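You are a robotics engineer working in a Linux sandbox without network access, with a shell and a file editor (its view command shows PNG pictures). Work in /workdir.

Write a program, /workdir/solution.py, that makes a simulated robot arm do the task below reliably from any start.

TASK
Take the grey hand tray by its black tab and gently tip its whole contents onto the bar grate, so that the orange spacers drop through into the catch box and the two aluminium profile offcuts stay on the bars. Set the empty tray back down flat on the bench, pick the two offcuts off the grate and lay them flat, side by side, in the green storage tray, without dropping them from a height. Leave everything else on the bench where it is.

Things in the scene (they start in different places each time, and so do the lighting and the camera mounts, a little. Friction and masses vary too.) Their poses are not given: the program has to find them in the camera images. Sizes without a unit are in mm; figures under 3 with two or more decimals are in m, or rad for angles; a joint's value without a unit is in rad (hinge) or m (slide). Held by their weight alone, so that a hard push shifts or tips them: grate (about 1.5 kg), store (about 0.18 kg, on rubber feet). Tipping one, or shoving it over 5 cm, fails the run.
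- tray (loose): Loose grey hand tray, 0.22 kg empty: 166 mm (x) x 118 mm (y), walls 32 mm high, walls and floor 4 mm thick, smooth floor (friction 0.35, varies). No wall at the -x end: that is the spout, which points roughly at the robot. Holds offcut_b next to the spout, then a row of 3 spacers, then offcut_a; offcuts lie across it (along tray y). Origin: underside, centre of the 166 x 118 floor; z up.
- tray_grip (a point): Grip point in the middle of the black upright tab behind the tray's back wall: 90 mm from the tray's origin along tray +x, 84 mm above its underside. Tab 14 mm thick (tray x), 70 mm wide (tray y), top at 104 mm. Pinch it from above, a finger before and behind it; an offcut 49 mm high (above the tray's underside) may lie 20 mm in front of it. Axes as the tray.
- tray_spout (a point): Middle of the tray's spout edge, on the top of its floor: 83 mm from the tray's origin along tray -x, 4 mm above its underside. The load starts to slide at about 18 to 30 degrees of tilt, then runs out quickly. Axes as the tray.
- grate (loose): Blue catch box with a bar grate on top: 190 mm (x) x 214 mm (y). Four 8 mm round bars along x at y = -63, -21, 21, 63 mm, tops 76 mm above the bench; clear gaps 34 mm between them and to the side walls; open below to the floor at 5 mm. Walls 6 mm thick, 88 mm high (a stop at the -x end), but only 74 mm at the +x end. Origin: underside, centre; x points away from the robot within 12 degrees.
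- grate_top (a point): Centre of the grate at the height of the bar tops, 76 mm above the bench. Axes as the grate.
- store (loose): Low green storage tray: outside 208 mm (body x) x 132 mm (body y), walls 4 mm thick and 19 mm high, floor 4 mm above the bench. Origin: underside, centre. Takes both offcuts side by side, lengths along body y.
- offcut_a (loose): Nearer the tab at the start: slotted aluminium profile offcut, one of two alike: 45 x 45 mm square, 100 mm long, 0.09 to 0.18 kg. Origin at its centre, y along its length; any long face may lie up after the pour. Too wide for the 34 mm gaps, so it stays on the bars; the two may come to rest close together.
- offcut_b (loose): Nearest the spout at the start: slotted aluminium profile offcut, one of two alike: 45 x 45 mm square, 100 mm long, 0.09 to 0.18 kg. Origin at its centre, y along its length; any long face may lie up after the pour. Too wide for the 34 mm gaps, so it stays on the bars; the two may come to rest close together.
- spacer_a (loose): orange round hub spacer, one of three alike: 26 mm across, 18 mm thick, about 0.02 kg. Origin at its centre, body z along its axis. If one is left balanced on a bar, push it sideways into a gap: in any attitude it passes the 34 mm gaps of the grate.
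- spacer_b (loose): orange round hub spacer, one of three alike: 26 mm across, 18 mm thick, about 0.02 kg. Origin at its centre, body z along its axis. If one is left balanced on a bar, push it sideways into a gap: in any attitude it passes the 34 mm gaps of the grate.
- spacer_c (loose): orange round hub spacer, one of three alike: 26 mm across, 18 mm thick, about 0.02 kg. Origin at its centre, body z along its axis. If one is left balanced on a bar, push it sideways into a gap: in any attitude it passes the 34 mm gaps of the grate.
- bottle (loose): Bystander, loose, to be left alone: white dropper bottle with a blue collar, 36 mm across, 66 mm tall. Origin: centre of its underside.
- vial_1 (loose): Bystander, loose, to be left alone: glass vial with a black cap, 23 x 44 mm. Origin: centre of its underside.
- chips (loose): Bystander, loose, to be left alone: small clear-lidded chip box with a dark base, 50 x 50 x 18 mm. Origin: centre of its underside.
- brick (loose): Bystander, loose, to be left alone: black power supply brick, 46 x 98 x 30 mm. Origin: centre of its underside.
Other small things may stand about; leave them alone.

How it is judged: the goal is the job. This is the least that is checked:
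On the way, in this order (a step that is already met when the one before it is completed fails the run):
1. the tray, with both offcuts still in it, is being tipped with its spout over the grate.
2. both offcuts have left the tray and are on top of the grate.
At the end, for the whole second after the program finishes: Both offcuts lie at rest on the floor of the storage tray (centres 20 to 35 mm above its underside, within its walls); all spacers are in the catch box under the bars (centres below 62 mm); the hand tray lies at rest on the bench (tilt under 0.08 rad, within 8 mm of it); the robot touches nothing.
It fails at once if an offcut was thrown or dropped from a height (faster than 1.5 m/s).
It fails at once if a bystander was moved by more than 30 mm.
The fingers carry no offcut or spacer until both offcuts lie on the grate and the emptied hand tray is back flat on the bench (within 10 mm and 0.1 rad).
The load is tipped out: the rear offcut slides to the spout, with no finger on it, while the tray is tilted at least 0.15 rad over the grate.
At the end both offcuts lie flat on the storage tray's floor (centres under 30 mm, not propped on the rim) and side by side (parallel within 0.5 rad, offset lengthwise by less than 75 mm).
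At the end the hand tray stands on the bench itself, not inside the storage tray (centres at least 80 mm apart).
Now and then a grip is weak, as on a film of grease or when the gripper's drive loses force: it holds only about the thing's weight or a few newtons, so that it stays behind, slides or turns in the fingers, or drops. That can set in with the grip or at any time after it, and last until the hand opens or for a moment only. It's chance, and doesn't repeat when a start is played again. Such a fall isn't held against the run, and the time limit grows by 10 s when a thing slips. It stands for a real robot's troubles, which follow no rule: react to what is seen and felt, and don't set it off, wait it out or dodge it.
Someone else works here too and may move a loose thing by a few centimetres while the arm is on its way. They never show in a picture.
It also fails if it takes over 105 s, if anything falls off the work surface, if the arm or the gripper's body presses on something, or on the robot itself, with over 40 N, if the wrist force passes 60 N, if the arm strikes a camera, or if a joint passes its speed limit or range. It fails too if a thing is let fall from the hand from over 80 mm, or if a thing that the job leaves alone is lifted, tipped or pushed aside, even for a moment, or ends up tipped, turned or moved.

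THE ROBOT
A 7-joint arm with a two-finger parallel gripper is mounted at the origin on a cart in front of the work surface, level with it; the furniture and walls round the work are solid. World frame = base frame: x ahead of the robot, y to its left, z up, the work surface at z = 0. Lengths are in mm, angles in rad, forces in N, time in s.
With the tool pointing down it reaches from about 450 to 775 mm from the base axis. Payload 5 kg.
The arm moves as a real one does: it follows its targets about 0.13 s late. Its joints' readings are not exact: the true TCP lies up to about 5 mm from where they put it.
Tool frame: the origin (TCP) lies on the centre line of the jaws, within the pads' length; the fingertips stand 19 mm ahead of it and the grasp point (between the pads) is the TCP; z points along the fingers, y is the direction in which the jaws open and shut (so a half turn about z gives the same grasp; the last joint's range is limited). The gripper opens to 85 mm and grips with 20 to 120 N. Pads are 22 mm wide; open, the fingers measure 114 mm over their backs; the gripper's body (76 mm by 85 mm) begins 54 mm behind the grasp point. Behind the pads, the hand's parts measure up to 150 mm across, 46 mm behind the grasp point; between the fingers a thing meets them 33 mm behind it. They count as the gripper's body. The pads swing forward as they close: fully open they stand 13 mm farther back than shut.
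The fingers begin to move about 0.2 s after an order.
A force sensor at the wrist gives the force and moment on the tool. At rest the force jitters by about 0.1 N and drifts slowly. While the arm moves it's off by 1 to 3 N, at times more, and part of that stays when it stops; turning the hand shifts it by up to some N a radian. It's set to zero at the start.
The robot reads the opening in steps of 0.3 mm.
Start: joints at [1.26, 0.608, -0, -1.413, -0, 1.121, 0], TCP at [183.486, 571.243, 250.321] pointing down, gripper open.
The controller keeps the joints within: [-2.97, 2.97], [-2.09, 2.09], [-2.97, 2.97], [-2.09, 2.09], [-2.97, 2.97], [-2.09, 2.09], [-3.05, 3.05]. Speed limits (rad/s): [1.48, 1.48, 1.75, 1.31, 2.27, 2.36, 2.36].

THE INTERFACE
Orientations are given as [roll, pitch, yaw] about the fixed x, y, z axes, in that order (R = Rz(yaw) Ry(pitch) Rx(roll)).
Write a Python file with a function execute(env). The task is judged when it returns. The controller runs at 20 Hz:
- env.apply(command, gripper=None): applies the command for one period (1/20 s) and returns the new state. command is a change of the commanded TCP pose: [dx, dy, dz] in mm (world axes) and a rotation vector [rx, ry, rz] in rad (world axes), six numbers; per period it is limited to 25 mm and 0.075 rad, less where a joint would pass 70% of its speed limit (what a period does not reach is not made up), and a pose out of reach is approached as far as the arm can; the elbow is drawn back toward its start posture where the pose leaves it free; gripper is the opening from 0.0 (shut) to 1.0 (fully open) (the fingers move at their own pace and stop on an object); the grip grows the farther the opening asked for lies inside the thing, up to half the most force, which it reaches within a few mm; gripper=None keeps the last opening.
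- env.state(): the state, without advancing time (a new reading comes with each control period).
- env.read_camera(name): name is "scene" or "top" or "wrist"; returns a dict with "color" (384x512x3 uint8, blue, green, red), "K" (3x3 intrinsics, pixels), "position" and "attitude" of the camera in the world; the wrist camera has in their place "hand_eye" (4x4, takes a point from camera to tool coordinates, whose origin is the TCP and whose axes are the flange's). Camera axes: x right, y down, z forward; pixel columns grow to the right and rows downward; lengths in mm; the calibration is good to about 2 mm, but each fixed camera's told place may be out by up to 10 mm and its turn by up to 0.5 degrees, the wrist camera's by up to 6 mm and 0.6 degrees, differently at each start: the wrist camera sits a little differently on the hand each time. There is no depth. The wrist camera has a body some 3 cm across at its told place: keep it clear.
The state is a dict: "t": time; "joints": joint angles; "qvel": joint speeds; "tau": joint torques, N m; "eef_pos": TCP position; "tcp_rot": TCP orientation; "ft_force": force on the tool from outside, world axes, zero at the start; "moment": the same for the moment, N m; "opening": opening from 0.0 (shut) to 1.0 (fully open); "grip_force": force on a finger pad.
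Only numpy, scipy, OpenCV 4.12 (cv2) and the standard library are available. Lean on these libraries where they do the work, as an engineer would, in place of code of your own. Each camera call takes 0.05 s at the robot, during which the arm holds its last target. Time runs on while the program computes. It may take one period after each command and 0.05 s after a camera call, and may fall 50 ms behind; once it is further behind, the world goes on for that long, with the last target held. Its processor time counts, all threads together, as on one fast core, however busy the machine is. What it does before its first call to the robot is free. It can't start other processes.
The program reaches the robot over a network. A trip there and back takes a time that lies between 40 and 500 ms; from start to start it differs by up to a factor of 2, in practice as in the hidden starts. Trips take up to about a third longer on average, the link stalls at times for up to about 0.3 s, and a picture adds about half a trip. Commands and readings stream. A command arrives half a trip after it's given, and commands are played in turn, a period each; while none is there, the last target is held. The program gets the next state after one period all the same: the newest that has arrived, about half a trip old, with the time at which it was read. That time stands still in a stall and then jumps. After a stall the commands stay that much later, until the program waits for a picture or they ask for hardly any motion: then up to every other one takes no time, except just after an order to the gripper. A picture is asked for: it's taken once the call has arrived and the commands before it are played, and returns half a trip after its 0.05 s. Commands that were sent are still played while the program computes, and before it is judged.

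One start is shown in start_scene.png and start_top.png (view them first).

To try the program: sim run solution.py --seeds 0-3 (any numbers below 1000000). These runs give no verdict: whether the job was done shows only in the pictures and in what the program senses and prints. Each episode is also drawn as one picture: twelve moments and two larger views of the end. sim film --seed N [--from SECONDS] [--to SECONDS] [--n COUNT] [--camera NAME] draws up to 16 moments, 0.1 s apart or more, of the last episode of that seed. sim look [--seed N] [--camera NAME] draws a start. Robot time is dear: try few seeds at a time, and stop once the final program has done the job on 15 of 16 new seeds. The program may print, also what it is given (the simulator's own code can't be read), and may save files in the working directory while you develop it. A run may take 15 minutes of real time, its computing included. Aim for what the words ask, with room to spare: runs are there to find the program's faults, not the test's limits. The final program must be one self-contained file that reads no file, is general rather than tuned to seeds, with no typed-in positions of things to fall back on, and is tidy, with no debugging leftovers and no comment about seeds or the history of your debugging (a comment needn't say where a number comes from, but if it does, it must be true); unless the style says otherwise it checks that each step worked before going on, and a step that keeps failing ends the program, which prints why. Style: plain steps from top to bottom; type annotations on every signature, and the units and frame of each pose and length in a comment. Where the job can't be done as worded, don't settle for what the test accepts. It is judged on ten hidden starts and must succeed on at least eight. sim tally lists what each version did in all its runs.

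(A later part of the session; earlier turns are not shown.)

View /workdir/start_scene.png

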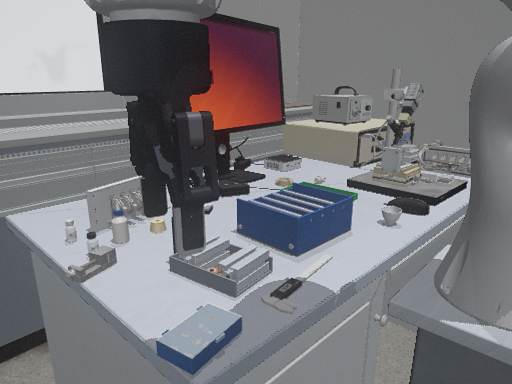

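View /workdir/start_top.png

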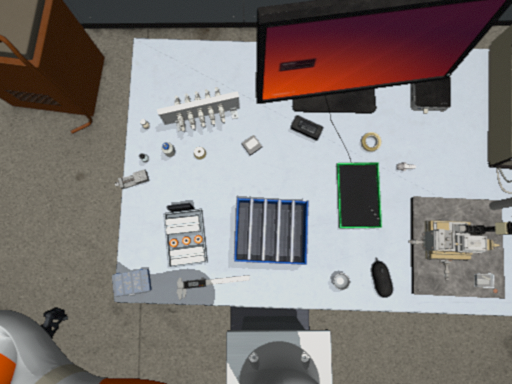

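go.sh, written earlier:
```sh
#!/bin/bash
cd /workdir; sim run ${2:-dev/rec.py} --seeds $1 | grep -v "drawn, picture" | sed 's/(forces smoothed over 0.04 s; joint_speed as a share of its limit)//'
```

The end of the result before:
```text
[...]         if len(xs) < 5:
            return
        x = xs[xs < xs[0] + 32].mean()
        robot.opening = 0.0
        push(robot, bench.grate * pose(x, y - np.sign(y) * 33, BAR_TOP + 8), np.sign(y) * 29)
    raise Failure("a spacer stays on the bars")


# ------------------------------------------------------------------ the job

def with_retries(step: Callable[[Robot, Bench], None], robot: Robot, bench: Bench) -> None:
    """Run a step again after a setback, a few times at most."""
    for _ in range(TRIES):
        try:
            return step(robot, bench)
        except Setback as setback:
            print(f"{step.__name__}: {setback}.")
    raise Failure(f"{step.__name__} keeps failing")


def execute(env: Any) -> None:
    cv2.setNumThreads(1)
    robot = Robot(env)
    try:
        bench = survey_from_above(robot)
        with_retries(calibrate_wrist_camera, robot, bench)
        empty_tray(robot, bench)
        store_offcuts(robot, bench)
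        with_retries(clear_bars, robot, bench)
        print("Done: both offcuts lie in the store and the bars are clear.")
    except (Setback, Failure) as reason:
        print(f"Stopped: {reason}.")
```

```bash
cd /workdir && cat dev/off.py dev/t.py dev/rec.py dev/go.sh dev/show.py dev/ed.py; ls data; sim tally
```

```text
import sys,pickle,time,glob; sys.path[:0]=['/workdir','/workdir/dev']
import numpy as np, cv2, solution as S
from solution import *
from rec import fmt
cv2.setNumThreads(1); np.set_printoptions(suppress=True,linewidth=200,precision=2)
def pic(p,mount=None):
    if 'hand_eye' in p:
        m=mount if mount is not None else Pose.from_matrix(p.get('mount',np.eye(4)))
        cam=Pose.from_components(p['st']['eef_pos'],Rotation.from_euler('xyz',p['st']['tcp_rot']))*Pose.from_matrix(p['hand_eye'])*m
    else: cam=Pose.from_components(p['position'],Rotation.from_euler('xyz',p['attitude']))
    return Picture(white_balanced(p['color']),np.array(p['K']),cam)
def load(f): return pickle.load(open(f,'rb'))
from off import *
for f,idx in (('d1',(13,14,15,18)),('d2',(18,19,21,25))):
    P=load(f'data/{f}.pkl')['pics']
    for i in idx:
        p=pic(P[i]); st=Pose.from_matrix(P[i+1 if i+1<len(P) else i]['bench']['store']); t0=time.process_time()
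        o=find_offcuts(p,st*pose(z=4),130,1.57,True)
        print(f,P[i]['tag'],[(fmt(st.inv()*x),'%.2f'%next(search(p,p.log_grey(),offcut_score,x,1,[0],.75))[0],'%.2f'%weakest_edge(close_up(p,x))) for x in o],'%.1f'%(time.process_time()-t0))
"""Development wrapper: runs solution.py, records pictures/states and traces the steps."""
import sys, os, pickle, functools, numpy as np
sys.path.insert(0,'/workdir')
import solution as S
from scipy.spatial.transform import RigidTransform as Pose
class Rec:
    def __init__(s,env): s.env=env; s.pics=[]; s.log=[]; s.tag=''; s.robot=None; s.trace=[]
    def state(s): return s.env.state()
    def apply(s,c,gripper=None):
        st=s.env.apply(c,gripper); s.log.append(dict(st,g=gripper,tag=s.tag)); return st
    def read_camera(s,n):
        c=s.env.read_camera(n); s.pics.append(dict(c,name=n,tag='%d_'%len(s.pics)+s.tag,st=s.env.state(),mount=s.robot.mount.as_matrix(),cmd=s.robot.target.translation,bench=s.bench and {k:(v.as_matrix() if isinstance(v,Pose) else [o.as_matrix() for o in v]) for k,v in vars(s.bench).items() if k not in('spacers','mislaid')})); return c
    bench=None
def fmt(r):
    if isinstance(r,Pose): return '(%.1f %.1f %.1f %.2f'%(*r.translation,S.yaw_of(r))+(' tilt %.2f %.2f)'%tuple(r.as_matrix()[2,:2]) if 0<r.as_matrix()[2,2]<.999 else ')')
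    if isinstance(r,(list,tuple)): return '['+' '.join(fmt(x) for x in r)+']'
    if isinstance(r,np.ndarray): return str(r.round(1))
    if isinstance(r,(float,np.floating)): return '%.2f'%r
    if isinstance(r,S.Pick): return 'pick %s along %.0f play %.0f draw %.0f'%(fmt(r.offcut),r.grip.translation[1],r.play,r.draw)
    if isinstance(r,S.Picture): return 'picture'
    if isinstance(r,S.Edges): return 'n=%d'%len(r.points)
    if isinstance(r,S.Bench): return fmt([r.tray,r.grate,r.store])
    return str(r)
def run(env,names=None):
    rec=Rec(env)
    def wrap(n,tag):
        f=getattr(S,n)
        @functools.wraps(f)
        def g(*a,**k):
            old=rec.tag
            if tag: rec.tag=n
            try:
                r=f(*a,**k); rec.trace.append('%6.1f %s -> %s'%(env.state()['t'],n,fmt(r)))
                if isinstance(r,S.Bench): rec.bench=r
                return r
            except Exception as e:
                rec.trace.append('%6.1f %s !! %r'%(env.state()['t'],n,e)); raise
            finally: rec.tag=old
        setattr(S,n,g)
    for n in 'survey_from_above calibrate_wrist_camera locate_tray seek_fallen_tray pick_up_tray lower_spout pour put_tray_down offcuts_on_grate inspect_store offcuts_astray push pick_up_offcut lay_in_store clear_bars'.split():
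        if hasattr(S,n): wrap(n,True)
    for n in 'fit_box find_tray rim_score tray_sag offcuts_in_tray find_offcuts best_pick spacers_in_tray'.split():
        if hasattr(S,n): wrap(n,False)
    init=S.Robot.__init__
    def i2(self,e): rec.robot=self; init(self,e)
    S.Robot.__init__=i2
    try: S.execute(rec)
    finally:
        key=int(abs(rec.pics[0]['position'][0])*1000)
        pickle.dump(dict(pics=rec.pics,log=rec.log,trace=rec.trace),open(f'/workdir/data/r_{key}.pkl','wb'))
        print('saved',key,'pictures',len(rec.pics),'mount',rec.robot.mount.translation.round(1))
def execute(env): run(env)
#!/bin/bash
cd /workdir; sim run ${2:-dev/rec.py} --seeds $1 | grep -v "drawn, picture" | sed 's/(forces smoothed over 0.04 s; joint_speed as a share of its limit)//'
import pickle,sys,cv2,numpy as np
d=pickle.load(open(sys.argv[1],'rb')); tags=sys.argv[2:]
ims=[]
for p in d['pics']:
    if tags and p['tag'] not in tags: continue
    im=p['color'].copy(); cv2.putText(im,p['tag']+' %.1f'%p['st']['t'],(5,15),0,.5,(0,255,255)); ims.append(im)
n=4 if len(ims)>9 else 3
while len(ims)%n: ims.append(ims[0]*0)
cv2.imwrite('dev/o.png',np.vstack([np.hstack(ims[i:i+n]) for i in range(0,len(ims),n)]))
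class Ed:
    def __init__(s,f='/workdir/solution.py'): s.f=f; s.s=open(f).read()
    def rep(s,a,b):
        assert s.s.count(a)==1,(s.s.count(a),a); s.s=s.s.replace(a,b)
    def span(s,a,b,new):
        assert s.s.count(a)==1,(s.s.count(a),a); i=s.s.index(a); j=s.s.index(b,i); s.s=s.s[:i]+new+s.s[j:]
    def save(s): open(s.f,'w').write(s.s)
cap_0_893.pkl
cap_1_891.pkl
cap_2_892.pkl
cap_3_896.pkl
d1.pkl
d2.pkl
d3.pkl
e1_377572.pkl
e1_400149.pkl
e2_389927.pkl
e2_400149.pkl
r_377618.pkl
r_378835.pkl
r_378969.pkl
r_384846.pkl
r_400463.pkl
r_403159.pkl
r_404712.pkl
version 1, dev/cap.py: 4 runs, on seeds 0-3; peak wrist force 0 N, highest fall 0 mm, largest shift of a thing to be left alone 0 mm
version 2, dev/e1.py: 2 runs, on seeds 1,11; peak wrist force 1 N, highest fall 0 mm, largest shift of a thing to be left alone 0 mm
version 3, dev/e2.py: 2 runs, on seeds 1-2; peak wrist force 7 N, highest fall 54 mm, largest shift of a thing to be left alone 0 mm
version 4, dev/rec.py: 2 runs, on seeds 3-4; peak wrist force 60 N, highest fall 46 mm, largest shift of a thing to be left alone 0 mm
version 5, dev/e3.py: 1 runs, on seeds 4; peak wrist force 3 N, highest fall 0 mm, largest shift of a thing to be left alone 0 mm
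version 6, dev/rec.py: 2 runs, on seeds 3-4; peak wrist force 66 N, highest fall 49 mm, largest shift of a thing to be left alone 0 mm
version 7, dev/rec.py: 4 runs, on seeds 3,5-7; peak wrist force 41 N, highest fall 56 mm, largest shift of a thing to be left alone 0 mm
version 8, dev/low.py: 3 runs, on seeds 5,8-9; peak wrist force 43 N, highest fall 54 mm, largest shift of a thing to be left alone 0 mm
version 9, dev/sc1.py: 2 runs, on seeds 3; peak wrist force 63 N, highest fall 58 mm, largest shift of a thing to be left alone 0 mm
version 10, dev/sc2.py: 2 runs, on seeds 5; peak wrist force 10 N, highest fall 48 mm, largest shift of a thing to be left alone 0 mm
The program as it stands hasn't run.
```

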